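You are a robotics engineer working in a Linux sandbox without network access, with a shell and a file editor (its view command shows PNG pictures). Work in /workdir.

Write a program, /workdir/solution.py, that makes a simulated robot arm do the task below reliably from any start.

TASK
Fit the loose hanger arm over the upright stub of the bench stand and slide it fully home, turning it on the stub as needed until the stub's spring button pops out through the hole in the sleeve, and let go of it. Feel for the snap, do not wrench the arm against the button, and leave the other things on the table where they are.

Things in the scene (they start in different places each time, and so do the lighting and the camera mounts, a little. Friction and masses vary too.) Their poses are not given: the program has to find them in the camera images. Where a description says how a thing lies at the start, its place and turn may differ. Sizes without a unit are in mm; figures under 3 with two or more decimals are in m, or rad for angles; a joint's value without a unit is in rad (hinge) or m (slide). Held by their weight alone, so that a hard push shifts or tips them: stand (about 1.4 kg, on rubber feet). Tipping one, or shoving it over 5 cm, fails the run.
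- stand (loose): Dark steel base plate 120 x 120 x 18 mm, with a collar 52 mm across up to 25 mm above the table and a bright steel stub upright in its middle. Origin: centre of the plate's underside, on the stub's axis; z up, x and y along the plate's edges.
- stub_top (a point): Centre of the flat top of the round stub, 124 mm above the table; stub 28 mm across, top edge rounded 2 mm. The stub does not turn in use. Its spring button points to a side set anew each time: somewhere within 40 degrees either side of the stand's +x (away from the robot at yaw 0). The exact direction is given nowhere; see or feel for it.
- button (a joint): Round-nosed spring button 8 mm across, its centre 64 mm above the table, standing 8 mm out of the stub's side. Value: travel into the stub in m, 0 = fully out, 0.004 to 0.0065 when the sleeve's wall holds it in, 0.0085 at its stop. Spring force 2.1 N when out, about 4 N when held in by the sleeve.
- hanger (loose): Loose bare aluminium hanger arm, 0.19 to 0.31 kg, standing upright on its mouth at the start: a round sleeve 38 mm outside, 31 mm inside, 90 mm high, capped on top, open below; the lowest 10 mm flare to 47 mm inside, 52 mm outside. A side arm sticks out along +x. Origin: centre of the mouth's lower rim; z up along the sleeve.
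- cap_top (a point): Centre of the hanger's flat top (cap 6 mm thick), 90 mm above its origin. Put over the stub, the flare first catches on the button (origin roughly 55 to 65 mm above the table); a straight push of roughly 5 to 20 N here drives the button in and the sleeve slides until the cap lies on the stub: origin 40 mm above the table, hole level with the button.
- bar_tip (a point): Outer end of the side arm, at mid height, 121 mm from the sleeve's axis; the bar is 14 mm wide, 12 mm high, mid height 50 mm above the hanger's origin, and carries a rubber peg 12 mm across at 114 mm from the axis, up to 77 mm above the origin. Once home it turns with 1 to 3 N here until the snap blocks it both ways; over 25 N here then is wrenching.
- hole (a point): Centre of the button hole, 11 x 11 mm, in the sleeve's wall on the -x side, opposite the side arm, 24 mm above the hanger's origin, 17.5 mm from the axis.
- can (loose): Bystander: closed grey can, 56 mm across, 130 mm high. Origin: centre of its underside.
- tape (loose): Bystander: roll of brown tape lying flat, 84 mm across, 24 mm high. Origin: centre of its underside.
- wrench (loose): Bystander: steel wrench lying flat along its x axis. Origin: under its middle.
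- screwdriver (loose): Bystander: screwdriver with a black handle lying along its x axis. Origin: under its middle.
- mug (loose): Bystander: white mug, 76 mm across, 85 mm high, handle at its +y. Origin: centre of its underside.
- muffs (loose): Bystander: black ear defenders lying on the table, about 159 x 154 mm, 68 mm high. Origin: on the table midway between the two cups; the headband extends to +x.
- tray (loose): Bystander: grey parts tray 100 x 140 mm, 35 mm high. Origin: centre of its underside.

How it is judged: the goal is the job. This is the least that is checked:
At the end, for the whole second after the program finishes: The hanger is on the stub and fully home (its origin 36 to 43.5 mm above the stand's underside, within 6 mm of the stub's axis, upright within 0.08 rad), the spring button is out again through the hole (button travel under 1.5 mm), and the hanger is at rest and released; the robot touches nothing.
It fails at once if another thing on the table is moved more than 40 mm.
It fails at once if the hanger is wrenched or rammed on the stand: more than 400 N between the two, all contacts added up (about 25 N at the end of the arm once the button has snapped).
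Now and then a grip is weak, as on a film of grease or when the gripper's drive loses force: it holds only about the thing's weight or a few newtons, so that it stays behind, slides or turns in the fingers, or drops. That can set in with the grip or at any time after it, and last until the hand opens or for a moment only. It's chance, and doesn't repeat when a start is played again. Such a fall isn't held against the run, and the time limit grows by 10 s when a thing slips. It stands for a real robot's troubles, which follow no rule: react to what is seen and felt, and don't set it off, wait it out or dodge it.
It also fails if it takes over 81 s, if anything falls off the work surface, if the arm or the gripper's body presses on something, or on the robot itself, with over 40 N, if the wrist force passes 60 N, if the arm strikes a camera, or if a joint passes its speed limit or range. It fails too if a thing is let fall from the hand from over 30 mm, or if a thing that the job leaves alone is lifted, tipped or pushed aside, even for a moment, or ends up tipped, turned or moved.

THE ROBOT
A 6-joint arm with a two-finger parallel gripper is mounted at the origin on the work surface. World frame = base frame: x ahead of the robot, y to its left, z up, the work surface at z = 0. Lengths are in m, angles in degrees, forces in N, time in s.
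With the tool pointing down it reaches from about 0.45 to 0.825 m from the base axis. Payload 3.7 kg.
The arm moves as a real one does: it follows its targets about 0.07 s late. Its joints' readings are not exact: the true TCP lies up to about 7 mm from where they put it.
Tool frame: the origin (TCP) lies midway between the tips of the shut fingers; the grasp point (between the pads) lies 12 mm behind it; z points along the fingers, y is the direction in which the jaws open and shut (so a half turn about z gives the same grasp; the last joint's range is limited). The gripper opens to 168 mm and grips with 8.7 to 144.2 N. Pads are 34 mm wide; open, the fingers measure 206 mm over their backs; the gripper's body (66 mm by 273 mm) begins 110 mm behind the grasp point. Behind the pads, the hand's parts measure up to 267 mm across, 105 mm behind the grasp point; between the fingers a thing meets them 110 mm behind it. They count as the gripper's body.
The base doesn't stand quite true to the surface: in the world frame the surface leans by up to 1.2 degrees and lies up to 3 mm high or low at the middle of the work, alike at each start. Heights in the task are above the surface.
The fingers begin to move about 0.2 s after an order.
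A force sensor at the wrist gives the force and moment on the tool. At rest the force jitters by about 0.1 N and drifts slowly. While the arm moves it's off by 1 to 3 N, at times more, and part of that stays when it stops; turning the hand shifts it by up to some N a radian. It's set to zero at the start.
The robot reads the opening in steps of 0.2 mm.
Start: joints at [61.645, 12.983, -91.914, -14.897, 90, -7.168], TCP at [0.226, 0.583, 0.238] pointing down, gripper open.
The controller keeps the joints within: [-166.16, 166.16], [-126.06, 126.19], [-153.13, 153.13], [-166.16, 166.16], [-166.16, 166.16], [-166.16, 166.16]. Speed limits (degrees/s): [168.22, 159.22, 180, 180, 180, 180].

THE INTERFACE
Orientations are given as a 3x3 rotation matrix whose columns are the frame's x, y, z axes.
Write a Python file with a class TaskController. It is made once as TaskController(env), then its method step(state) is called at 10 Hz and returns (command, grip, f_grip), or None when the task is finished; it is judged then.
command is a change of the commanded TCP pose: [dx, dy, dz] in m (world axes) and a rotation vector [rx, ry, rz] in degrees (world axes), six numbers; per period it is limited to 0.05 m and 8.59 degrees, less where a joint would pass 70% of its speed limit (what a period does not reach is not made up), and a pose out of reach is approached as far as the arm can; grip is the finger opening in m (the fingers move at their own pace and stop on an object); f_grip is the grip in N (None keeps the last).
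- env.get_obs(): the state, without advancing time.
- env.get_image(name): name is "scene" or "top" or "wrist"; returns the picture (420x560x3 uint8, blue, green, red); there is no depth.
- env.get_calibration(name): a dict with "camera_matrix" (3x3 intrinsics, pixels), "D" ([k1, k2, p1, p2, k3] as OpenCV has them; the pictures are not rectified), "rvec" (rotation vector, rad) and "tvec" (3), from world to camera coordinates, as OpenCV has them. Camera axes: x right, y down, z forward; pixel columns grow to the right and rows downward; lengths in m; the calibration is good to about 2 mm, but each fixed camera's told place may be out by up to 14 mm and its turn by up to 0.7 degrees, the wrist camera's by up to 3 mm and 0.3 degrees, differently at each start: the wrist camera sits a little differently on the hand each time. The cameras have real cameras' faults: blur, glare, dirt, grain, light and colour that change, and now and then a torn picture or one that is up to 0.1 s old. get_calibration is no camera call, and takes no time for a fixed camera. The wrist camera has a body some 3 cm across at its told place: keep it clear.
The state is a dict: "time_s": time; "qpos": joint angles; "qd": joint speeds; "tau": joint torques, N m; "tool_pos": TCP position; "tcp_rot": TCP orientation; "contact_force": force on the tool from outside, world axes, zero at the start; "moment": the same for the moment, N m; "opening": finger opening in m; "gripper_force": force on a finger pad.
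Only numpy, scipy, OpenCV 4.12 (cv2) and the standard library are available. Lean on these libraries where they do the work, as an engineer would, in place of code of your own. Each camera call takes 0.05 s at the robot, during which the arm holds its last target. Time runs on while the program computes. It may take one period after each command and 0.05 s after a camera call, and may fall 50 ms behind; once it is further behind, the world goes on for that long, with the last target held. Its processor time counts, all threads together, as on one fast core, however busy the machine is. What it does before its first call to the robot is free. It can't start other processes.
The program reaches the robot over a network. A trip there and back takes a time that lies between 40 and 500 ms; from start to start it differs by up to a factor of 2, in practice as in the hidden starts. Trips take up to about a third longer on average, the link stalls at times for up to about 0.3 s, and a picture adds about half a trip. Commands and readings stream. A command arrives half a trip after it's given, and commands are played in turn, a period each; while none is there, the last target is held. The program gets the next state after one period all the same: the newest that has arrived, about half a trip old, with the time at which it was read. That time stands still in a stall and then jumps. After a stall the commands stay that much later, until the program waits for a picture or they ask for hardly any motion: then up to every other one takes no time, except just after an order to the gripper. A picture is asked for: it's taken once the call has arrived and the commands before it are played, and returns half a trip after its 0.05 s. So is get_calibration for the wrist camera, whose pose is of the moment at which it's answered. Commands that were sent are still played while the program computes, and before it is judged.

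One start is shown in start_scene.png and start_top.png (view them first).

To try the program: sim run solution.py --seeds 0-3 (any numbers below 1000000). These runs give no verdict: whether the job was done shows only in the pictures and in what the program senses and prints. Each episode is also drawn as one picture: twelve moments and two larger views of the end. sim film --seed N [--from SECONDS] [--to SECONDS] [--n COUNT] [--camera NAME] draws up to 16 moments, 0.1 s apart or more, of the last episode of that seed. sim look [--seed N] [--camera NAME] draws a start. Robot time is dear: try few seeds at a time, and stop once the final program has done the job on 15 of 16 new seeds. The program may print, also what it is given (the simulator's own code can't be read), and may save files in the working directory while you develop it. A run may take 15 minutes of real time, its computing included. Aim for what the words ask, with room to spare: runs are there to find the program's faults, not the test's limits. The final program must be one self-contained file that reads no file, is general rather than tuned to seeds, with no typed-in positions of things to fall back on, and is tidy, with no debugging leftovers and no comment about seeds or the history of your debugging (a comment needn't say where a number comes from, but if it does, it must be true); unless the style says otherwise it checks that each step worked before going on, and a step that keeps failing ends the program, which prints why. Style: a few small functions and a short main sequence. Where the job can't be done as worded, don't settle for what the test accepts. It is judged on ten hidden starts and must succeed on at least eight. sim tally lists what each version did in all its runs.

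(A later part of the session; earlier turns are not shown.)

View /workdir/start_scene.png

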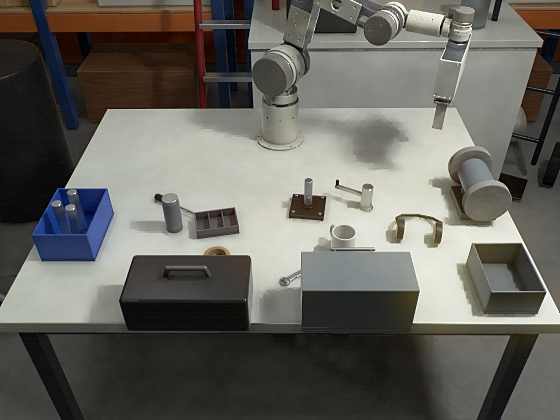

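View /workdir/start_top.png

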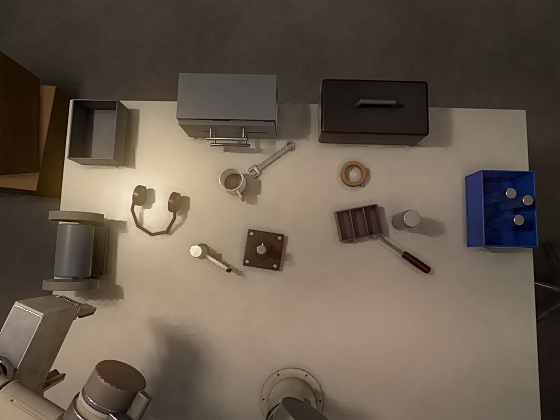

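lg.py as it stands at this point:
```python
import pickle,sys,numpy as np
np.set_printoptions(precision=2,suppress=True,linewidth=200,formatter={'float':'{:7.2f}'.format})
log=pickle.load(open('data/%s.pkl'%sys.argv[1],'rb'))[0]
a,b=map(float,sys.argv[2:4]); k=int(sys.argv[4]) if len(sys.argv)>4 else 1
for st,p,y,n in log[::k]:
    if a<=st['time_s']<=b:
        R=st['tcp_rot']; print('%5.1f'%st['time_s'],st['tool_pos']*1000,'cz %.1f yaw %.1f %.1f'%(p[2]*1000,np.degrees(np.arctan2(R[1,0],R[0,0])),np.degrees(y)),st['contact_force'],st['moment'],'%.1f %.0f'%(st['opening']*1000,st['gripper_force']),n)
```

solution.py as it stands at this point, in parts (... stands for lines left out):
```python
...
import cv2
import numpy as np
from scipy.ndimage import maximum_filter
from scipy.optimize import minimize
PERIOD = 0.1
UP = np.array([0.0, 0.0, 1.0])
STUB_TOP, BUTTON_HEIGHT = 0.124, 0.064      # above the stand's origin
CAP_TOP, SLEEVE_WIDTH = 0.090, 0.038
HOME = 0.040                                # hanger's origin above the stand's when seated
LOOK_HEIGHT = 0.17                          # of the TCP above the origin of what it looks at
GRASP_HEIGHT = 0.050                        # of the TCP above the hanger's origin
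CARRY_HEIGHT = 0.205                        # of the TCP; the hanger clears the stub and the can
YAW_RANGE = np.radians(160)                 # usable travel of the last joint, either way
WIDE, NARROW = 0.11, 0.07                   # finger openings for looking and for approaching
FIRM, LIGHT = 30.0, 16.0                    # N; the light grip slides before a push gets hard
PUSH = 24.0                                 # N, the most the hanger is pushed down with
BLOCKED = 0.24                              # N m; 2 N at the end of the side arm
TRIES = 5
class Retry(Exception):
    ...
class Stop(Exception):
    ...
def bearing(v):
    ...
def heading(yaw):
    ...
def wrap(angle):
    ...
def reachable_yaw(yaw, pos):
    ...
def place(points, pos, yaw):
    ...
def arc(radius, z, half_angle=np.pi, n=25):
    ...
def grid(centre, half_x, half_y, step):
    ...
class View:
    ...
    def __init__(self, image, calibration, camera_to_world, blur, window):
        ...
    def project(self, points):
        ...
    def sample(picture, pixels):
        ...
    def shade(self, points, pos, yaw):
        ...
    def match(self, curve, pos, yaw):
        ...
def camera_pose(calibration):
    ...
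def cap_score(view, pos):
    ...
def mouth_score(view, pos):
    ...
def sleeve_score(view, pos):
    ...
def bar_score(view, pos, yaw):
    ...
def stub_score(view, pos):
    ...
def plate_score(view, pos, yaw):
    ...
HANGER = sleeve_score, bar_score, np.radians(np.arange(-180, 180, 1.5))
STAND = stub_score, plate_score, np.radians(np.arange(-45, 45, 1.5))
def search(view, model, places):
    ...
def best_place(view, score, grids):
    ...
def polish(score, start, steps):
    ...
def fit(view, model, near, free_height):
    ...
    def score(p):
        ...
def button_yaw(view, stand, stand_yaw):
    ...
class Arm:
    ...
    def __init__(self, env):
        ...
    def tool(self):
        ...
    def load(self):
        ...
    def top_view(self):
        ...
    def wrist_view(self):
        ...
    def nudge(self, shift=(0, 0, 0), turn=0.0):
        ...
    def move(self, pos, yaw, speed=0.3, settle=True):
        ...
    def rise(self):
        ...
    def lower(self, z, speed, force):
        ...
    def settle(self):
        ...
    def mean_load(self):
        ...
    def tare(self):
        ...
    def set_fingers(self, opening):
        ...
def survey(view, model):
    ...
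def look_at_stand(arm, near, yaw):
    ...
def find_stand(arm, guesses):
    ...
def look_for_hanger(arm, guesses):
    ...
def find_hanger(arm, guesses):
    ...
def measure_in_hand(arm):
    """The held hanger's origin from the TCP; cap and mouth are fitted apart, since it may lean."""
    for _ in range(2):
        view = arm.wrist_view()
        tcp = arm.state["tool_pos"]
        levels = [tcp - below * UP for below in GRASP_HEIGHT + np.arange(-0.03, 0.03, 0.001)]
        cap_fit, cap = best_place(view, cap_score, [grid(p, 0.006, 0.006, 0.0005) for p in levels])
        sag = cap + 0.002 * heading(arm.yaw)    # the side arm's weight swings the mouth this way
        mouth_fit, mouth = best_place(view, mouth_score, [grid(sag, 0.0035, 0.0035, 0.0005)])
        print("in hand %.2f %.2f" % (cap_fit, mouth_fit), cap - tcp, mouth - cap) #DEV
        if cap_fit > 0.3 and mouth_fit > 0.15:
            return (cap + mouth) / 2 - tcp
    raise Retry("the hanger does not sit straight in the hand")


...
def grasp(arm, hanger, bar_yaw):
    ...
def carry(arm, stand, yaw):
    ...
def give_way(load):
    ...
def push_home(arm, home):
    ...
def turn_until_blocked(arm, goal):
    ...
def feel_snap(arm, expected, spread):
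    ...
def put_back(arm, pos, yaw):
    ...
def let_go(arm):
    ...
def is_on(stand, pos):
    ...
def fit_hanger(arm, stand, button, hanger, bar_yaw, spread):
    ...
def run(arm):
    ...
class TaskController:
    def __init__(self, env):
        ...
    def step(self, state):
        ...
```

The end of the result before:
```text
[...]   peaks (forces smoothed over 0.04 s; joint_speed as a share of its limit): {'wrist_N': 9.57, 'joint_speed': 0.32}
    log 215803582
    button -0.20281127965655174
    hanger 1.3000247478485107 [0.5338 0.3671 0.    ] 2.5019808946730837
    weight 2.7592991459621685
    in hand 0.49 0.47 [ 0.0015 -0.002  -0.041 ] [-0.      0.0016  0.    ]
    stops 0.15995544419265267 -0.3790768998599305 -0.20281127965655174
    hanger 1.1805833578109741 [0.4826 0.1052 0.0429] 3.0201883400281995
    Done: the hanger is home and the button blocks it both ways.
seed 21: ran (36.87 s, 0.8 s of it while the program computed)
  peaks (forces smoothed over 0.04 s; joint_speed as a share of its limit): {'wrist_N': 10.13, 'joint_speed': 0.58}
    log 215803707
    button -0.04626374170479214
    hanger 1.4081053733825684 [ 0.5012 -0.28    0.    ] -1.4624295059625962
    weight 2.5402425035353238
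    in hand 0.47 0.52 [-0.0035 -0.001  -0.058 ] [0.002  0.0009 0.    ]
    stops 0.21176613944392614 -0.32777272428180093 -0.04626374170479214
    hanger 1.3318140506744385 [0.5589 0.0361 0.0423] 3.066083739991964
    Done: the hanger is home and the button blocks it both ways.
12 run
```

```bash
cd /workdir; sed -i 's/cap_fit > 0.3 and mouth_fit > 0.15/cap_fit > 0.3/' solution.py
cat > fault.py <<'E'

_T2=TaskController
class TaskController(_T2):
    n=0
    def step(s,st):
        out=super().step(st); name=s.log[-1][3]
        if out is None: return out
        go={'carry':'carry/move' in name and s.arm.pos[2]>.2 and s.arm.holding,'hover':name.endswith('carry/tare/mean_load'),'low':'carry/rise' in name}[MODE]
        if go or s.n: s.n+=1
        lo=6 if MODE=='carry' else 1
        if lo<=s.n<lo+4: out=(out[0],.040,out[2])
        return out
E
(cat solution.py devtail.py; echo "MODE='carry'"; cat fault.py) > exp.py; sim run exp.py --seeds 22-24 | grep -v -e '  stand' -e opening -e printed
(cat solution.py devtail.py; echo "MODE='hover'"; cat fault.py) > exp.py; sim run exp.py --seeds 25-26 | grep -v -e '  stand' -e opening -e printed
(cat solution.py devtail.py; cat <<'E'
_m=measure_in_hand; _c=[]
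def measure_in_hand(arm):
    _c.append(1)
    if len(_c)==1: raise Retry('forced')
    return _m(arm)
E
) > exp.py; sim run exp.py --seeds 27 | grep -v -e '  stand' -e opening -e printed
```

```text
seed 22: ran (33.32 s, 1.71 s of it while the program computed)
  peaks (forces smoothed over 0.04 s; joint_speed as a share of its limit): {'wrist_N': 6.83, 'joint_speed': 0.42}
    log 215886999
    button 0.08424582614346841
    hanger 1.2407093048095703 [0.3969 0.3886 0.    ] -1.3878784564522255
    weight 2.161325692140901
    Trying again: the hanger slipped out of the fingers
    hanger 0.716903030872345 [0.3708 0.3576 0.    ] -2.0156031065040443
    hanger 0.7096520662307739 [0.3713 0.3617 0.    ] -2.008563702863099
    hanger 0.9038360714912415 [ 0.7316 -0.0901  0.    ] -1.215189141092575
    hanger 0.878035306930542 [ 0.7251 -0.093   0.    ] -1.1210139229988418
    hanger 0.9478309154510498 [0.5999 0.4442 0.    ] -0.2414937585439838
    hanger 0.9485684633255005 [0.6022 0.443  0.    ] -0.23429349974762775
    hanger 0.8191553354263306 [0.696  0.0597 0.    ] 1.1600851867227435
    hanger 0.8274067640304565 [0.6946 0.0612 0.    ] 1.1266215820549341
    Stopped: the hanger is not found standing upright
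seed 23: ran (51.63 s, 2.19 s of it while the program computed)
  peaks (forces smoothed over 0.04 s; joint_speed as a share of its limit): {'wrist_N': 5.61, 'joint_speed': 0.59}
    log 215887002
    button -0.07022029981935252
    hanger 1.3836848735809326 [0.4563 0.2131 0.    ] 0.9368509693603533
    weight 3.173266342727399
    Trying again: the hanger slipped out of the fingers
    hanger 0.7410106062889099 [0.4584 0.2534 0.    ] 2.100385021367897
    hanger 0.7482519745826721 [0.4579 0.254  0.    ] 2.09345462955845
    hanger 0.945502519607544 [ 0.8042 -0.0592  0.    ] -0.28734127377261515
    hanger 0.9484665989875793 [ 0.8042 -0.0592  0.    ] -0.2881340999637231
    hanger 0.9241163730621338 [0.4813 0.0227 0.    ] 2.985407494615732
    hanger 0.9252060651779175 [0.4813 0.0227 0.    ] 2.986458438859211
    hanger 0.93914794921875 [ 0.4549 -0.0409  0.    ] 1.5171199605188384
    hanger 0.9643892049789429 [ 0.4542 -0.0411  0.    ] 1.5061053617933013
    Trying again: the sleeve is not between the fingers
    hanger 0.7996456623077393 [0.4847 0.0002 0.    ] 0.702497304824419
    hanger 0.7942043542861938 [0.4848 0.0004 0.    ] 0.6999173002574963
    Stopped: the arm does not reach its target
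seed 24: ran (61.67 s, 2.21 s of it while the program computed)
  peaks (forces smoothed over 0.04 s; joint_speed as a share of its limit): {'wrist_N': 6.48, 'joint_speed': 0.57}
    log 215886431
    button 0.1345551695190795
    hanger 1.151093602180481 [ 0.5279 -0.2272  0.    ] -0.2839644927738376
    weight 2.265769528121386
    Trying again: the hanger slipped out of the fingers
    hanger 0.7071067094802856 [ 0.5354 -0.2731  0.    ] -0.948616067766386
    hanger 0.7059763669967651 [ 0.5278 -0.2726  0.    ] -0.883496597717613
    hanger 0.9566774964332581 [0.6465 0.0305 0.    ] -2.500497601887068
    Trying again: the sleeve is not between the fingers
    hanger 0.9716619849205017 [0.65   0.0368 0.    ] -2.4628886956249314
    Trying again: the sleeve is not between the fingers
    hanger 0.9278513789176941 [0.6511 0.0338 0.    ] -2.5080595119705515
    hanger 0.9329213500022888 [0.6513 0.0346 0.    ] -2.502055354487979
    hanger 0.9819298386573792 [0.6476 0.0352 0.    ] -2.4649144923596933
    Trying again: the sleeve is not between the fingers
    hanger 0.9769297242164612 [0.6506 0.0369 0.    ] -2.476342552004695
    Trying again: the sleeve is not between the fingers
    Stopped: the hanger is not fitted after 5 tries
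seed 22 drawn, picture: /workdir/pics/film_29_22.png
seed 23 drawn, picture: /workdir/pics/film_29_23.png
seed 24 drawn, picture: /workdir/pics/film_29_24.png
3 run
seed 25: ran (39.03 s, 0.56 s of it while the program computed)
  peaks (forces smoothed over 0.04 s; joint_speed as a share of its limit): {'wrist_N': 15.4, 'joint_speed': 0.38}
    log 215979069
    button -0.18386054737462454
    hanger 1.2498371601104736 [0.5916 0.3262 0.    ] -1.946929969152082
    weight 2.2323497899071203
    in hand 0.41 0.68 [ 0.0045 -0.002  -0.072 ] [0.001  0.0026 0.    ]
    Trying again: the hanger slipped out of the fingers
    hanger 1.3849940299987793 [ 0.591  -0.0042  0.0394] -2.8548327225400816
    in hand 0.62 0.76 [-0.001   0.0005 -0.049 ] [0.0014 0.0016 0.    ]
    stops -0.35269640419105425 0.18428819442779898 -0.18386054737462454
    hanger 1.3411588668823242 [ 0.5903 -0.004   0.0394] 3.048664090581707
    Done: the hanger is home and the button blocks it both ways.
seed 26: ran (39.35 s, 0.62 s of it while the program computed)
  peaks (forces smoothed over 0.04 s; joint_speed as a share of its limit): {'wrist_N': 18.17, 'joint_speed': 0.35}
    log 215979349
    button 0.5152066826260653
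    hanger 1.1268987655639648 [0.5835 0.4066 0.    ] -1.3398959232390624
    weight 3.020953686148843
    in hand 0.37 0.41 [ 0.005  0.005 -0.061] [ 0.0007 -0.0005  0.    ]
    Trying again: the hanger slipped out of the fingers
    hanger 1.1096715927124023 [0.6508 0.0007 0.0411] -2.058240507105607
    in hand 0.45 0.68 [ 0.     0.    -0.051] [0.0019 0.0033 0.    ]
    stops 0.39012813529434065 0.8152760551122886 0.5152066826260657
    hanger 1.1655285358428955 [0.6506 0.0028 0.0411] -2.527632073676352
    Done: the hanger is home and the button blocks it both ways.
seed 25 drawn, picture: /workdir/pics/film_31_25.png
seed 26 drawn, picture: /workdir/pics/film_31_26.png
2 run
seed 27: ran (54.23 s, 0.63 s of it while the program computed)
  peaks (forces smoothed over 0.04 s; joint_speed as a share of its limit): {'wrist_N': 48.66, 'joint_speed': 0.45}
    log 216045152
    button 0.40489030148666943
    hanger 1.3540860414505005 [0.4848 0.1224 0.    ] 2.13268613511945
    weight 2.2346327994988737
    Trying again: forced
    hanger 1.405017375946045 [0.4866 0.122  0.    ] 2.139488378229394
    weight 2.7296360572928147
    in hand 0.54 0.53 [ 0.001 -0.003 -0.048] [-0.0007  0.0003  0.    ]
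    stops 0.7766680876610887 0.23152349129277702 0.40489030148666943
    hanger 1.3174992799758911 [0.6461 0.0674 0.0403] -2.6865718372057996
    Done: the hanger is home and the button blocks it both ways.
seed 27 drawn, picture: /workdir/pics/film_32_27.png
1 run
```

View /workdir/pics/film_29_22.png

View /workdir/pics/film_29_23.png

View /workdir/pics/film_29_24.png

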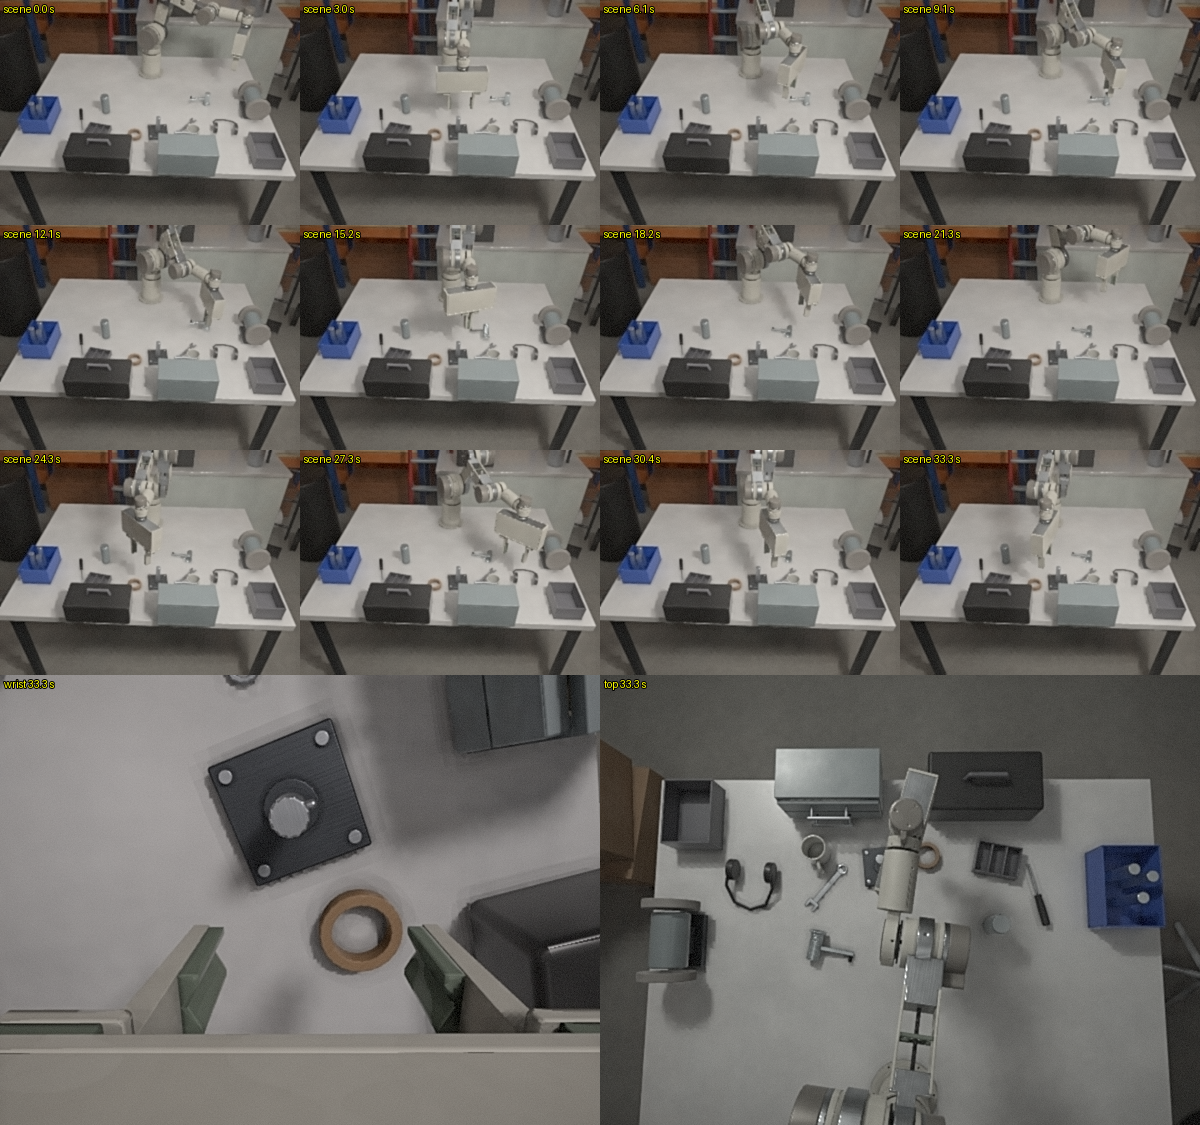

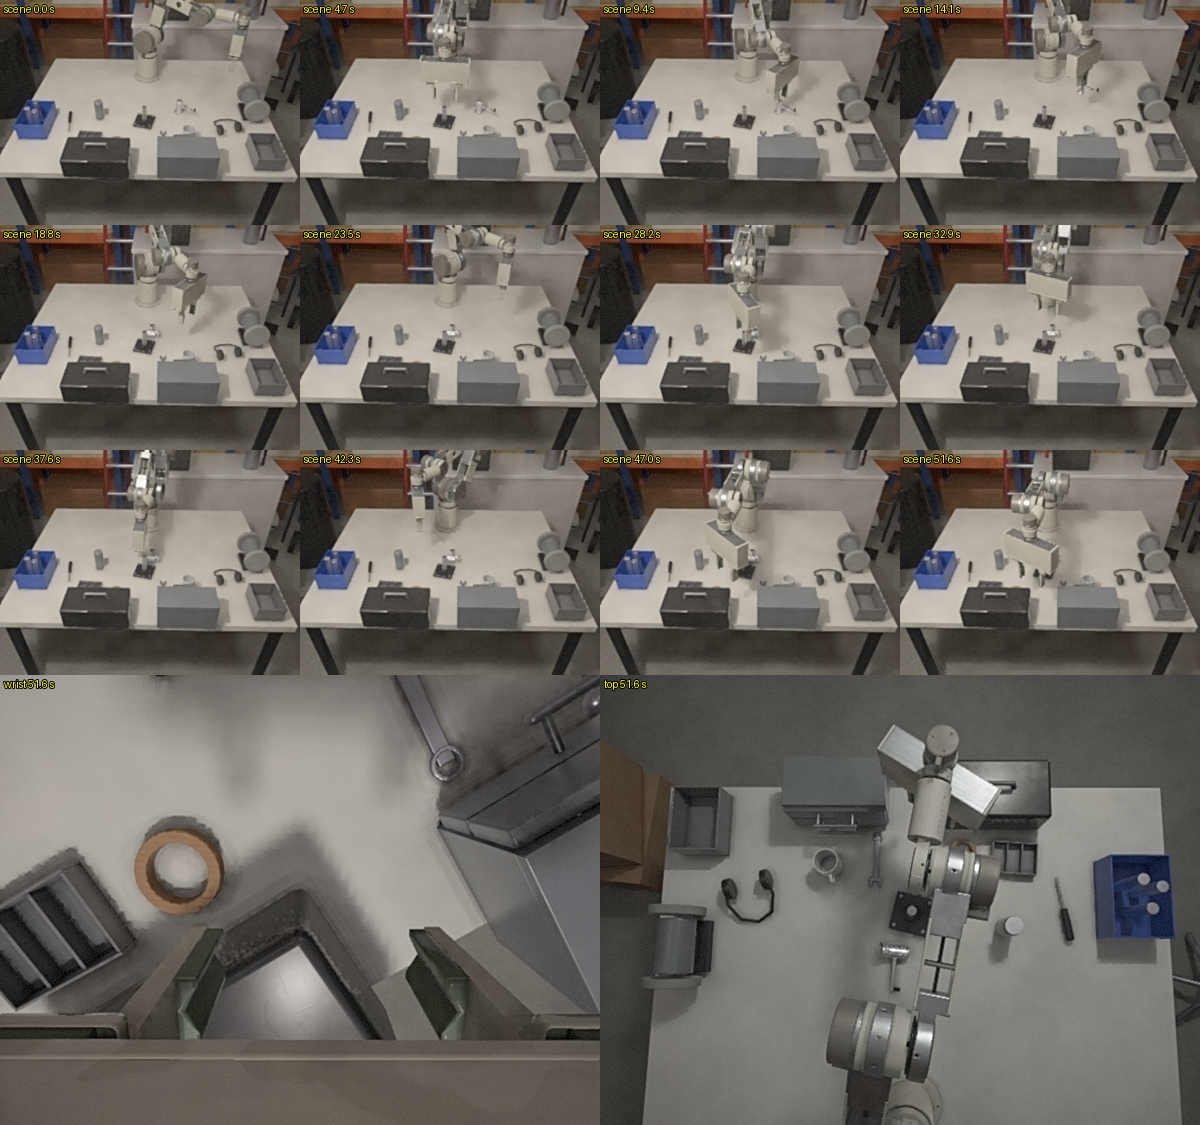

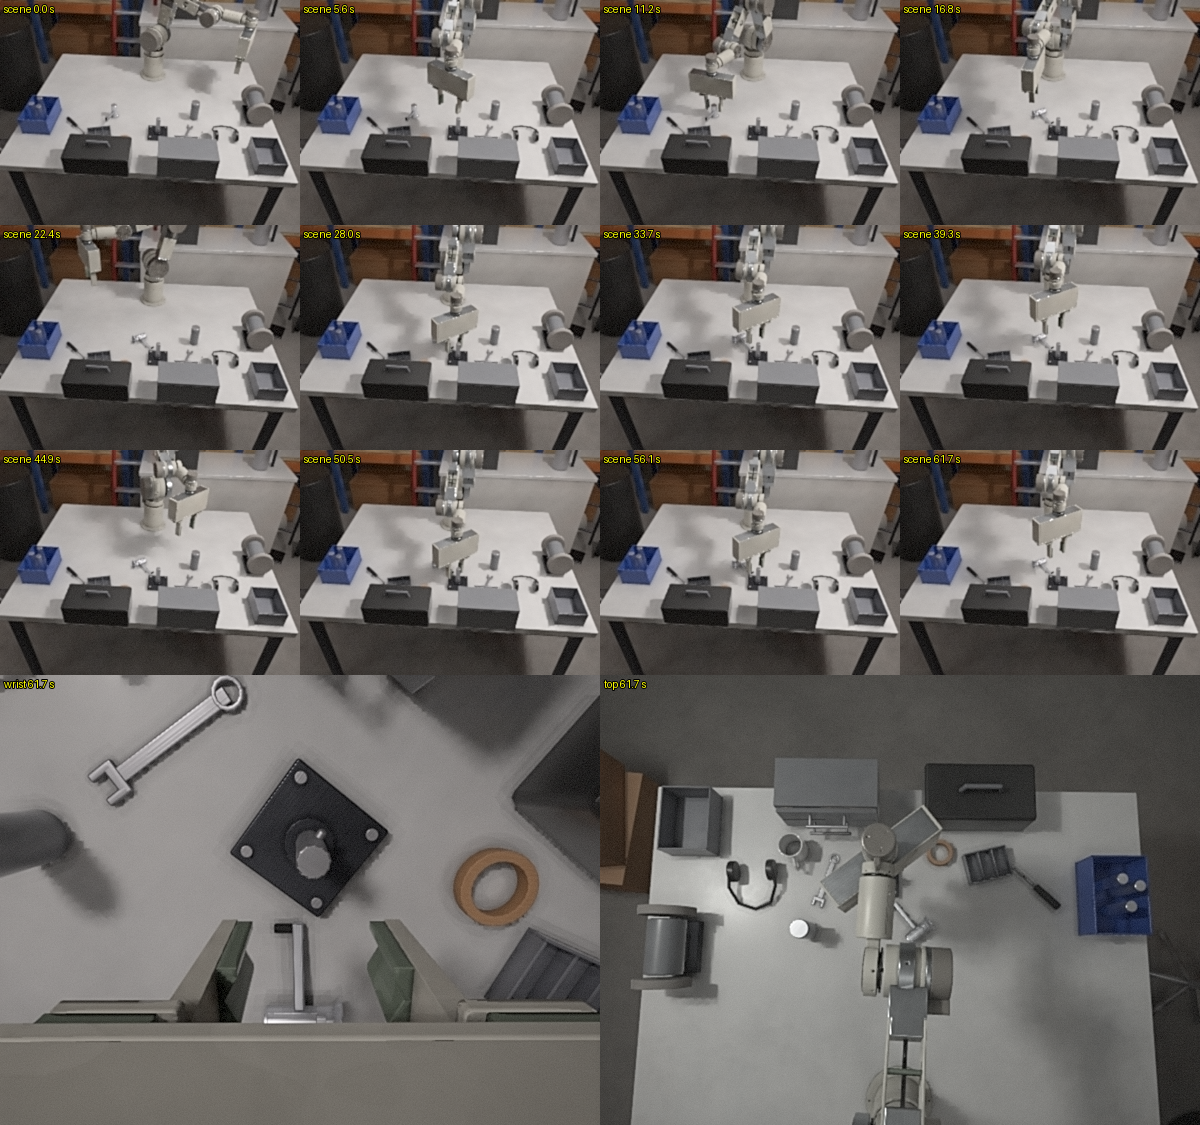

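```bash
cd /workdir; cat > t5.py <<'E'
import pickle,sys,glob
from solution import *
rows=[]
rng=np.random.default_rng(0)
for f in sorted(glob.glob('data/2*.pkl')):
  log,shots,cal,mount=pickle.load(open(f,'rb'))
  for k,(n,im,st) in enumerate(shots):
    if n!='wrist' or st['opening']<.06: continue
    T=np.eye(4);T[:3,:3]=st['tcp_rot'];T[:3,3]=st['tool_pos']
    v=View(im,cal['wrist'],T@mount,1.1,5); tcp=T[:3,3]
    near=tcp+.04*T[:3,0]; near[2]=.04 if tcp[2]>.195 else 0
    sc,p,y=fit(v,HANGER,near,False); y=np.array(y)
    sides=[v.match(np.linspace((0.03,q,0.054),(0.105,q,0.054),9),p,y) for q in(-.007,.007)]
    bar=np.median(v.shade(np.linspace((0.03,0,0.056),(0.095,0,0.056),5),p,y),-1); peg=v.shade([(0.114,0,0.073)],p,y)[0]
    rows.append((k<3,sc,cap_score(v,p),mouth_score(v,p),sleeve_score(v,p),np.mean(sides),bar-peg,v.match(arc(.006,.077,n=13)+(.114,0,0),p,y),f[5:-4],k))
for r in sorted(rows,key=lambda r:-r[1]):
    if .85<r[1]<1.25: print(r[0],' '.join('%.2f'%x for x in r[1:8]),*r[8:])
print(len(rows),sum(r[1]>=1.25 for r in rows),np.min([r[1:8] for r in rows if r[1]>=1.25],0))
E
OMP_NUM_THREADS=1 python3 t5.py;python3 lg.py 216045152 20 27 | cut -c1-150
```

```text
False 1.25 0.54 0.15 0.46 0.58 1.26 0.25 215979069 3
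False 1.25 0.55 0.09 0.42 0.66 1.22 0.38 215452372 3
False 1.24 0.53 0.28 0.41 0.65 1.05 0.46 215756577 5
False 1.23 0.38 0.45 0.42 0.64 0.80 0.28 215509261 4
False 1.23 0.41 0.19 0.38 0.72 0.98 0.40 215886999 3
False 1.23 0.67 0.11 0.51 0.44 1.21 0.11 215695791 5
False 1.23 0.40 0.42 0.39 0.69 1.39 0.12 215695790 3
False 1.23 0.55 0.15 0.37 0.71 0.92 0.33 215452329 5
False 1.23 0.36 0.72 0.40 0.65 1.01 0.12 215452431 3
False 1.22 0.50 0.49 0.48 0.48 0.74 0.00 215244002 4
False 1.21 0.51 0.58 0.50 0.41 1.52 0.02 215507309 3
False 1.21 0.48 0.42 0.48 0.45 1.43 0.17 215756577 3
False 1.18 0.14 0.66 0.35 0.68 1.09 0.03 215979349 3
False 1.17 0.20 0.44 0.39 0.55 0.83 0.39 215509261 3
False 1.16 0.27 0.75 0.36 0.60 0.88 0.19 215753186 3
False 1.15 0.51 0.36 0.42 0.46 0.80 0.03 215243854 4
False 1.15 0.37 0.67 0.44 0.42 1.06 0.05 215886431 3
False 1.15 0.22 0.77 0.38 0.53 1.20 0.44 215695920 5
False 1.14 0.36 0.63 0.41 0.48 0.96 0.49 215979349 7
False 1.14 0.52 0.15 0.40 0.48 0.65 0.28 215509261 6
False 1.10 0.52 0.22 0.40 0.40 0.93 0.05 215979349 5
False 1.06 0.21 0.74 0.34 0.44 1.39 0.32 215803582 5
False 1.03 0.25 0.73 0.41 0.60 0.38 0.42 215800724 5
False 1.02 0.36 0.07 0.27 0.50 1.33 0.29 215243878 6
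False 1.00 0.36 0.13 0.26 0.49 1.01 0.04 215244002 6
True 0.98 0.07 0.12 0.21 0.54 2.70 -0.09 216045152 2
False 0.98 0.23 -0.02 0.18 0.61 0.60 0.19 215886431 12
False 0.98 0.20 0.01 0.16 0.64 0.64 0.36 215886431 13
True 0.98 0.16 0.05 0.28 0.39 2.50 0.00 215695801 1
True 0.97 0.24 0.05 0.28 0.39 2.58 0.00 215452431 1
False 0.97 0.22 -0.09 0.15 0.64 0.64 0.32 215886431 8
False 0.97 0.23 -0.06 0.18 0.57 0.66 0.24 215886431 7
False 0.96 0.18 0.01 0.15 0.64 0.60 0.36 215886431 9
False 0.96 0.11 0.08 0.19 0.58 0.58 -0.01 215887002 12
False 0.95 0.12 0.06 0.20 0.51 0.70 0.05 215886999 10
False 0.95 0.25 0.25 0.29 0.32 0.82 -0.03 215887002 8
False 0.95 0.25 0.25 0.29 0.31 0.81 -0.03 215887002 7
True 0.95 0.26 0.38 0.34 0.21 0.79 0.16 215886431 1
False 0.94 0.11 0.08 0.20 0.50 0.71 0.05 215886999 9
False 0.94 0.19 0.01 0.16 0.65 0.55 0.36 215886431 10
False 0.94 0.12 0.07 0.19 0.59 0.55 0.03 215887002 11
True 0.93 0.20 0.06 0.23 0.40 2.27 -0.02 215803582 1
True 0.93 0.22 0.06 0.31 0.23 0.90 -0.02 215452308 2
False 0.93 0.24 -0.03 0.25 0.34 0.86 0.11 215887002 10
True 0.93 0.19 0.04 0.16 0.52 2.67 -0.11 216045152 1
False 0.92 0.24 -0.03 0.25 0.35 0.89 0.12 215887002 9
True 0.92 0.27 0.21 0.26 0.34 0.78 -0.15 215886431 2
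True 0.92 0.16 0.13 0.26 0.31 2.42 0.00 215507309 2
True 0.91 0.22 0.13 0.23 0.37 2.56 0.00 215507309 1
False 0.90 0.34 0.11 0.35 0.10 2.40 0.00 215886999 7
True 0.90 0.27 0.04 0.32 0.16 0.61 -0.10 215695791 2
False 0.89 0.32 0.13 0.34 0.10 2.40 0.00 215886999 8
True 0.89 0.20 0.04 0.21 0.37 2.23 0.00 215886999 1
True 0.89 0.16 0.21 0.21 0.34 1.91 0.00 215243878 2
False 0.88 0.20 0.14 0.27 0.22 0.60 -0.06 215244002 3
True 0.88 0.30 0.18 0.33 0.11 2.59 0.00 215452329 1
True 0.88 0.15 0.14 0.29 0.19 2.63 0.00 215509261 2
True 0.88 0.20 0.17 0.26 0.30 0.56 0.01 215801022 2
True 0.88 0.25 0.03 0.26 0.23 0.62 0.12 215979069 1
True 0.88 0.08 0.49 0.29 0.16 0.60 -0.09 215753186 1
True 0.87 0.23 0.14 0.32 0.10 2.59 0.00 215979349 1
True 0.87 0.20 -0.05 0.19 0.36 2.57 0.00 215509261 1
True 0.87 0.31 0.18 0.27 0.20 0.85 0.04 215244002 2
False 0.87 0.21 0.09 0.24 0.25 2.29 -0.01 215243854 3
True 0.86 0.24 0.17 0.28 0.16 2.27 0.00 215800724 1
True 0.86 0.16 0.24 0.24 0.24 2.55 0.00 215452431 2
True 0.86 0.34 0.04 0.36 0.00 2.39 0.02 215756577 1
True 0.86 0.26 0.07 0.28 0.17 0.80 -0.09 215695920 1
True 0.86 0.22 0.15 0.22 0.31 0.58 0.06 215753186 2
False 0.86 0.23 0.07 0.23 0.25 0.61 -0.06 215122809 3
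True 0.85 0.25 -0.05 0.22 0.27 2.65 0.00 215695790 2
140 32 [ 1.25648546  0.33679211  0.10445601  0.35386631  0.4446981   0.81382966
 -0.03387107]
 20.0 [ 485.64  122.87   93.22] cz 87.5 yaw -57.8 -57.8 [  -2.47   -0.26   -2.42] [  -0.05    0.09   -0.02] 37.8 16 fit_hanger/put_back/lower
 20.1 [ 485.11  122.82   91.11] cz 86.0 yaw -57.8 -57.8 [  -2.86   -0.34   -2.60] [  -0.06    0.10   -0.02] 37.8 16 fit_hanger/put_back/lower
 20.2 [ 485.06  122.82   89.59] cz 84.5 yaw -57.8 -57.8 [  -2.73    0.01   -2.06] [  -0.05    0.09   -0.03] 37.8 16 fit_hanger/put_back/lower
 20.3 [ 485.09  122.82   88.19] cz 83.0 yaw -57.8 -57.8 [  -2.42   -0.32   -2.23] [  -0.05    0.09   -0.02] 37.8 16 fit_hanger/put_back/lower
 20.4 [ 485.07  122.82   86.71] cz 81.5 yaw -57.8 -57.8 [  -2.61    0.21   -2.47] [  -0.05    0.08   -0.01] 37.8 16 fit_hanger/put_back/lower
 20.5 [ 485.04  122.82   85.19] cz 80.0 yaw -57.8 -57.8 [  -2.97   -0.03   -2.28] [  -0.04    0.09   -0.02] 37.8 16 fit_hanger/put_back/lower
 20.6 [ 485.02  122.81   83.67] cz 78.5 yaw -57.8 -57.8 [  -2.36    0.22   -2.12] [  -0.05    0.08   -0.02] 37.8 16 fit_hanger/put_back/lower
 20.7 [ 485.01  122.81   82.17] cz 77.0 yaw -57.8 -57.8 [  -2.43    0.27   -2.00] [  -0.05    0.08   -0.01] 37.8 16 fit_hanger/put_back/lower
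 20.8 [ 485.01  122.81   80.67] cz 75.5 yaw -57.8 -57.8 [  -2.77   -0.44   -1.87] [  -0.05    0.09   -0.01] 37.8 16 fit_hanger/put_back/lower
 20.9 [ 485.01  122.81   79.16] cz 74.0 yaw -57.8 -57.8 [  -2.76   -0.07   -2.03] [  -0.05    0.08   -0.00] 37.8 16 fit_hanger/put_back/lower
 21.0 [ 485.01  122.81   77.66] cz 72.5 yaw -57.8 -57.8 [  -2.98   -0.37   -2.02] [  -0.06    0.08   -0.01] 37.8 16 fit_hanger/put_back/lower
 21.1 [ 485.01  122.81   76.16] cz 71.0 yaw -57.8 -57.8 [  -2.94   -0.18   -2.16] [  -0.07    0.10   -0.02] 37.8 16 fit_hanger/put_back/lower
 21.2 [ 485.01  122.81   74.67] cz 69.5 yaw -57.8 -57.8 [  -3.04   -0.11   -2.01] [  -0.06    0.08   -0.01] 37.8 16 fit_hanger/put_back/lower
 21.3 [ 485.00  122.81   73.16] cz 68.0 yaw -57.8 -57.8 [  -2.90   -0.32   -2.22] [  -0.05    0.07   -0.02] 37.8 16 fit_hanger/put_back/lower
 21.4 [ 485.00  122.81   71.66] cz 66.5 yaw -57.8 -57.8 [  -2.66   -0.24   -2.00] [  -0.05    0.08   -0.02] 37.8 16 fit_hanger/put_back/lower
 21.5 [ 485.01  122.81   70.17] cz 65.0 yaw -57.8 -57.8 [  -2.48    0.39   -2.01] [  -0.03    0.07   -0.01] 37.8 16 fit_hanger/put_back/lower
 21.6 [ 485.00  122.81   68.66] cz 63.5 yaw -57.8 -57.8 [  -2.49    0.31   -2.17] [  -0.04    0.08   -0.02] 37.8 16 fit_hanger/put_back/lower
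 21.7 [ 485.00  122.81   67.16] cz 62.0 yaw -57.8 -57.8 [  -2.66    0.45   -2.01] [  -0.05    0.09   -0.01] 37.8 16 fit_hanger/put_back/lower
 21.8 [ 485.00  122.81   65.66] cz 60.5 yaw -57.8 -57.8 [  -2.32   -0.03   -2.29] [  -0.05    0.08   -0.01] 37.8 16 fit_hanger/put_back/lower
 21.9 [ 485.00  122.81   64.16] cz 59.0 yaw -57.8 -57.8 [  -2.93   -0.31   -2.14] [  -0.06    0.09   -0.00] 37.8 16 fit_hanger/put_back/lower
 22.0 [ 485.00  122.81   62.66] cz 57.5 yaw -57.8 -57.8 [  -2.65   -0.40   -2.19] [  -0.06    0.09   -0.01] 37.8 16 fit_hanger/put_back/lower
 22.1 [ 485.00  122.81   61.16] cz 56.0 yaw -57.8 -57.8 [  -2.95   -0.02   -2.14] [  -0.05    0.07   -0.01] 37.8 16 fit_hanger/put_back/lower
 22.2 [ 485.01  122.81   59.66] cz 54.5 yaw -57.8 -57.8 [  -2.77    0.12   -2.08] [  -0.04    0.08   -0.02] 37.8 16 fit_hanger/put_back/lower
 22.3 [ 485.00  122.81   58.16] cz 53.0 yaw -57.8 -57.8 [  -2.41   -0.23   -1.92] [  -0.05    0.09   -0.01] 37.8 16 fit_hanger/put_back/lower
 22.4 [ 485.01  122.81   56.66] cz 51.5 yaw -57.8 -57.8 [  -2.73   -0.15   -2.40] [  -0.05    0.08   -0.02] 37.8 16 fit_hanger/put_back/lower
 22.5 [ 485.00  122.81   55.16] cz 50.0 yaw -57.8 -57.8 [  -2.92   -0.10   -2.18] [  -0.04    0.08   -0.01] 37.8 16 fit_hanger/put_back/lower
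 22.6 [ 485.00  122.81   53.66] cz 48.5 yaw -57.8 -57.8 [  -2.93    0.25   -2.43] [  -0.02    0.09   -0.00] 37.8 16 fit_hanger/put_back/lower
 22.7 [ 485.00  122.81   52.16] cz 47.0 yaw -57.8 -57.8 [  -2.98   -0.08   -2.39] [  -0.05    0.11   -0.03] 37.8 16 fit_hanger/put_back/lower
 22.8 [ 485.10  122.79   50.74] cz 45.5 yaw -57.8 -57.8 [  -3.70   -1.98    4.20] [  -0.58    0.31    0.01] 37.8 16 fit_hanger/put_back/lower
 22.9 [ 486.49  122.88   50.49] cz 45.5 yaw -57.8 -57.8 [  -7.34   -1.03   18.60] [  -0.33    1.64   -0.01] 37.8 16 let_go/set_fingers
 23.0 [ 487.78  123.00   50.26] cz 45.5 yaw -57.8 -57.8 [ -10.69   -1.27   30.44] [  -0.36    2.48    0.01] 37.8 16 let_go/set_fingers
 23.1 [ 489.04  123.11   50.00] cz 45.5 yaw -57.8 -57.8 [ -12.92   -2.13   46.03] [  -0.68    3.38    0.00] 37.8 30 let_go/set_fingers
 23.2 [ 489.40  123.14   49.98] cz 45.5 yaw -57.8 -57.8 [ -13.81   -2.25   47.36] [  -0.73    3.57   -0.01] 37.8 30 let_go/set_fingers
 23.3 [ 487.86  123.01   48.67] cz 45.5 yaw -57.8 -57.8 [  -2.30    0.36    2.24] [  -0.01    0.04   -0.02] 41.2 0 let_go/set_fingers
 23.4 [ 485.58  122.80   46.51] cz 45.5 yaw -57.8 -57.8 [  -2.72    0.13   -0.12] [  -0.02    0.14   -0.01] 54.7 0 let_go/set_fingers
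 23.5 [ 485.29  122.78   46.15] cz 48.8 yaw -57.8 -57.8 [  -2.42    0.15    0.13] [  -0.02    0.12   -0.00] 67.3 0 let_go/rise/move
 23.6 [ 485.15  122.76   46.04] cz 58.8 yaw -57.8 -57.8 [  -2.49    0.09   -0.07] [  -0.00    0.11   -0.01] 69.7 0 let_go/rise/move
 23.7 [ 484.87  122.74   45.87] cz 75.4 yaw -57.8 -57.8 [  -1.58    0.02    0.09] [  -0.02   -0.00   -0.02] 69.9 0 let_go/rise/move
 23.8 [ 482.69  122.54   46.37] cz 95.3 yaw -57.8 -57.8 [  -2.25    0.65   -1.84] [  -0.02    0.06   -0.01] 69.9 0 let_go/rise/move
 23.9 [ 481.72  122.45   54.14] cz 115.3 yaw -57.8 -57.8 [  -2.21   -0.24   -1.58] [  -0.02    0.07   -0.02] 69.9 0 let_go/rise/move
 24.0 [ 482.19  122.49   70.25] cz 135.2 yaw -57.8 -57.8 [  -2.50   -0.27   -1.73] [  -0.02    0.09   -0.02] 69.9 0 let_go/rise/move
 24.1 [ 483.46  122.61   91.58] cz 155.2 yaw -57.8 -57.8 [  -3.04   -0.34    0.47] [  -0.04    0.11   -0.01] 69.9 0 let_go/rise/move
 24.2 [ 484.52  122.71  113.40] cz 175.1 yaw -57.8 -57.8 [  -1.55   -0.04    1.65] [  -0.02    0.09   -0.00] 69.9 0 let_go/rise/move
 24.3 [ 484.59  122.71  133.60] cz 191.7 yaw -57.8 -57.8 [  -2.98    0.21    0.77] [  -0.02    0.12   -0.02] 69.9 0 let_go/rise/move
 24.4 [ 484.47  122.70  153.32] cz 201.7 yaw -57.8 -57.8 [  -2.34    0.78   -0.08] [  -0.03    0.13   -0.01] 69.9 0 let_go/rise/move
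 24.5 [ 484.54  122.71  173.16] cz 205.0 yaw -57.8 -57.8 [  -3.01    0.63    0.58] [  -0.04    0.13   -0.02] 69.9 0 let_go/rise/move
 24.6 [ 485.11  122.76  191.06] cz 202.1 yaw -57.8 -57.8 [  -3.05   -0.44    1.91] [  -0.03    0.14   -0.02] 69.9 0 find_hanger/look_for_hanger/move
 24.7 [ 485.57  122.81  202.72] cz 193.3 yaw -57.8 -57.8 [  -2.98   -0.42    1.69] [  -0.01    0.15   -0.01] 69.9 0 find_hanger/look_for_hanger/move
 24.8 [ 485.42  122.80  206.28] cz 181.7 yaw -57.8 -57.8 [  -2.53   -0.37    1.83] [  -0.09    0.09    0.00] 69.9 0 find_hanger/look_for_hanger/move
 24.9 [ 484.02  124.52  203.69] cz 172.9 yaw -57.9 -57.8 [  -1.73   -1.58    1.43] [  -0.24    0.01   -0.02] 69.9 0 find_hanger/look_for_hanger/move
 25.0 [ 479.20  131.91  195.08] cz 170.0 yaw -58.0 -57.8 [  -1.75   -0.67    0.74] [  -0.15    0.02   -0.02] 73.3 0 find_hanger/look_for_hanger/move
 25.1 [ 471.35  143.35  182.94] cz 170.0 yaw -57.9 -57.8 [  -2.48    0.44   -0.50] [   0.05    0.12   -0.02] 86.9 0 find_hanger/look_for_hanger/move/s
 25.2 [ 464.48  153.19  172.76] cz 170.0 yaw -57.7 -57.8 [  -4.01    2.10   -1.82] [   0.18    0.20   -0.02] 102.3 0 find_hanger/look_for_hanger/move/
 25.3 [ 461.96  157.41  168.77] cz 170.0 yaw -57.6 -57.8 [  -3.22    1.08   -0.99] [   0.11    0.17   -0.03] 109.0 0 find_hanger/look_for_hanger/move/
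 25.4 [ 462.57  157.38  169.08] cz 170.0 yaw -57.7 -57.8 [  -2.70    0.18    0.80] [   0.01    0.07   -0.01] 109.8 0 find_hanger/look_for_hanger/move/
 25.5 [ 463.00  156.68  169.45] cz 170.0 yaw -57.8 -57.8 [  -2.63   -0.16    0.23] [  -0.05    0.08   -0.01] 110.0 0 find_hanger/look_for_hanger/move/
 25.6 [ 463.40  156.47  170.00] cz 170.0 yaw -57.8 -57.8 [  -2.68   -0.16    0.16] [  -0.04    0.09   -0.02] 110.0 0 find_hanger/look_for_hanger/move/
 25.7 [ 463.59  156.48  170.29] cz 167.5 yaw -57.8 -57.8 [  -2.77   -0.23    0.09] [  -0.04    0.11   -0.02] 110.0 0 fit_hanger/grasp/move
 26.2 [ 463.78  156.40  170.51] cz 160.0 yaw -57.8 -57.7 [  -3.34   -0.17   -0.49] [  -0.01    0.16   -0.02] 110.0 0 fit_hanger/grasp/move
 26.3 [ 465.97  155.63  170.97] cz 147.5 yaw -57.8 -57.6 [  -3.57    0.98    0.76] [   0.08    0.19   -0.00] 110.0 0 fit_hanger/grasp/move
 26.4 [ 469.69  151.52  166.13] cz 135.0 yaw -57.7 -57.5 [  -3.32    1.33    1.28] [   0.11    0.20   -0.00] 108.3 0 fit_hanger/grasp/move
 26.5 [ 475.00  142.99  154.40] cz 127.5 yaw -57.6 -57.4 [  -2.73    0.38    1.04] [   0.03    0.12   -0.01] 95.5 0 fit_hanger/grasp/move
 26.6 [ 480.61  132.53  139.88] cz 125.0 yaw -57.6 -57.4 [  -1.44   -1.13    0.25] [  -0.15   -0.07   -0.01] 80.3 0 fit_hanger/grasp/move
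 26.7 [ 483.82  124.86  128.71] cz 125.0 yaw -57.7 -57.4 [  -2.64   -0.90   -1.31] [  -0.11    0.07   -0.02] 71.3 0 fit_hanger/grasp/move/settle
 26.8 [ 485.91  121.57  124.18] cz 125.0 yaw -57.6 -57.4 [  -2.51   -0.74   -1.30] [  -0.11    0.06   -0.02] 70.1 0 fit_hanger/grasp/move/settle
 26.9 [ 486.88  121.49  124.72] cz 125.0 yaw -57.5 -57.4 [  -2.84   -0.31   -0.44] [  -0.04    0.09   -0.01] 69.9 0 fit_hanger/grasp/move/settle
 27.0 [ 487.32  122.05  126.19] cz 125.0 yaw -57.5 -57.4 [  -2.70    0.02    0.31] [  -0.02    0.11   -0.00] 69.9 0 fit_hanger/grasp/move/settle
```

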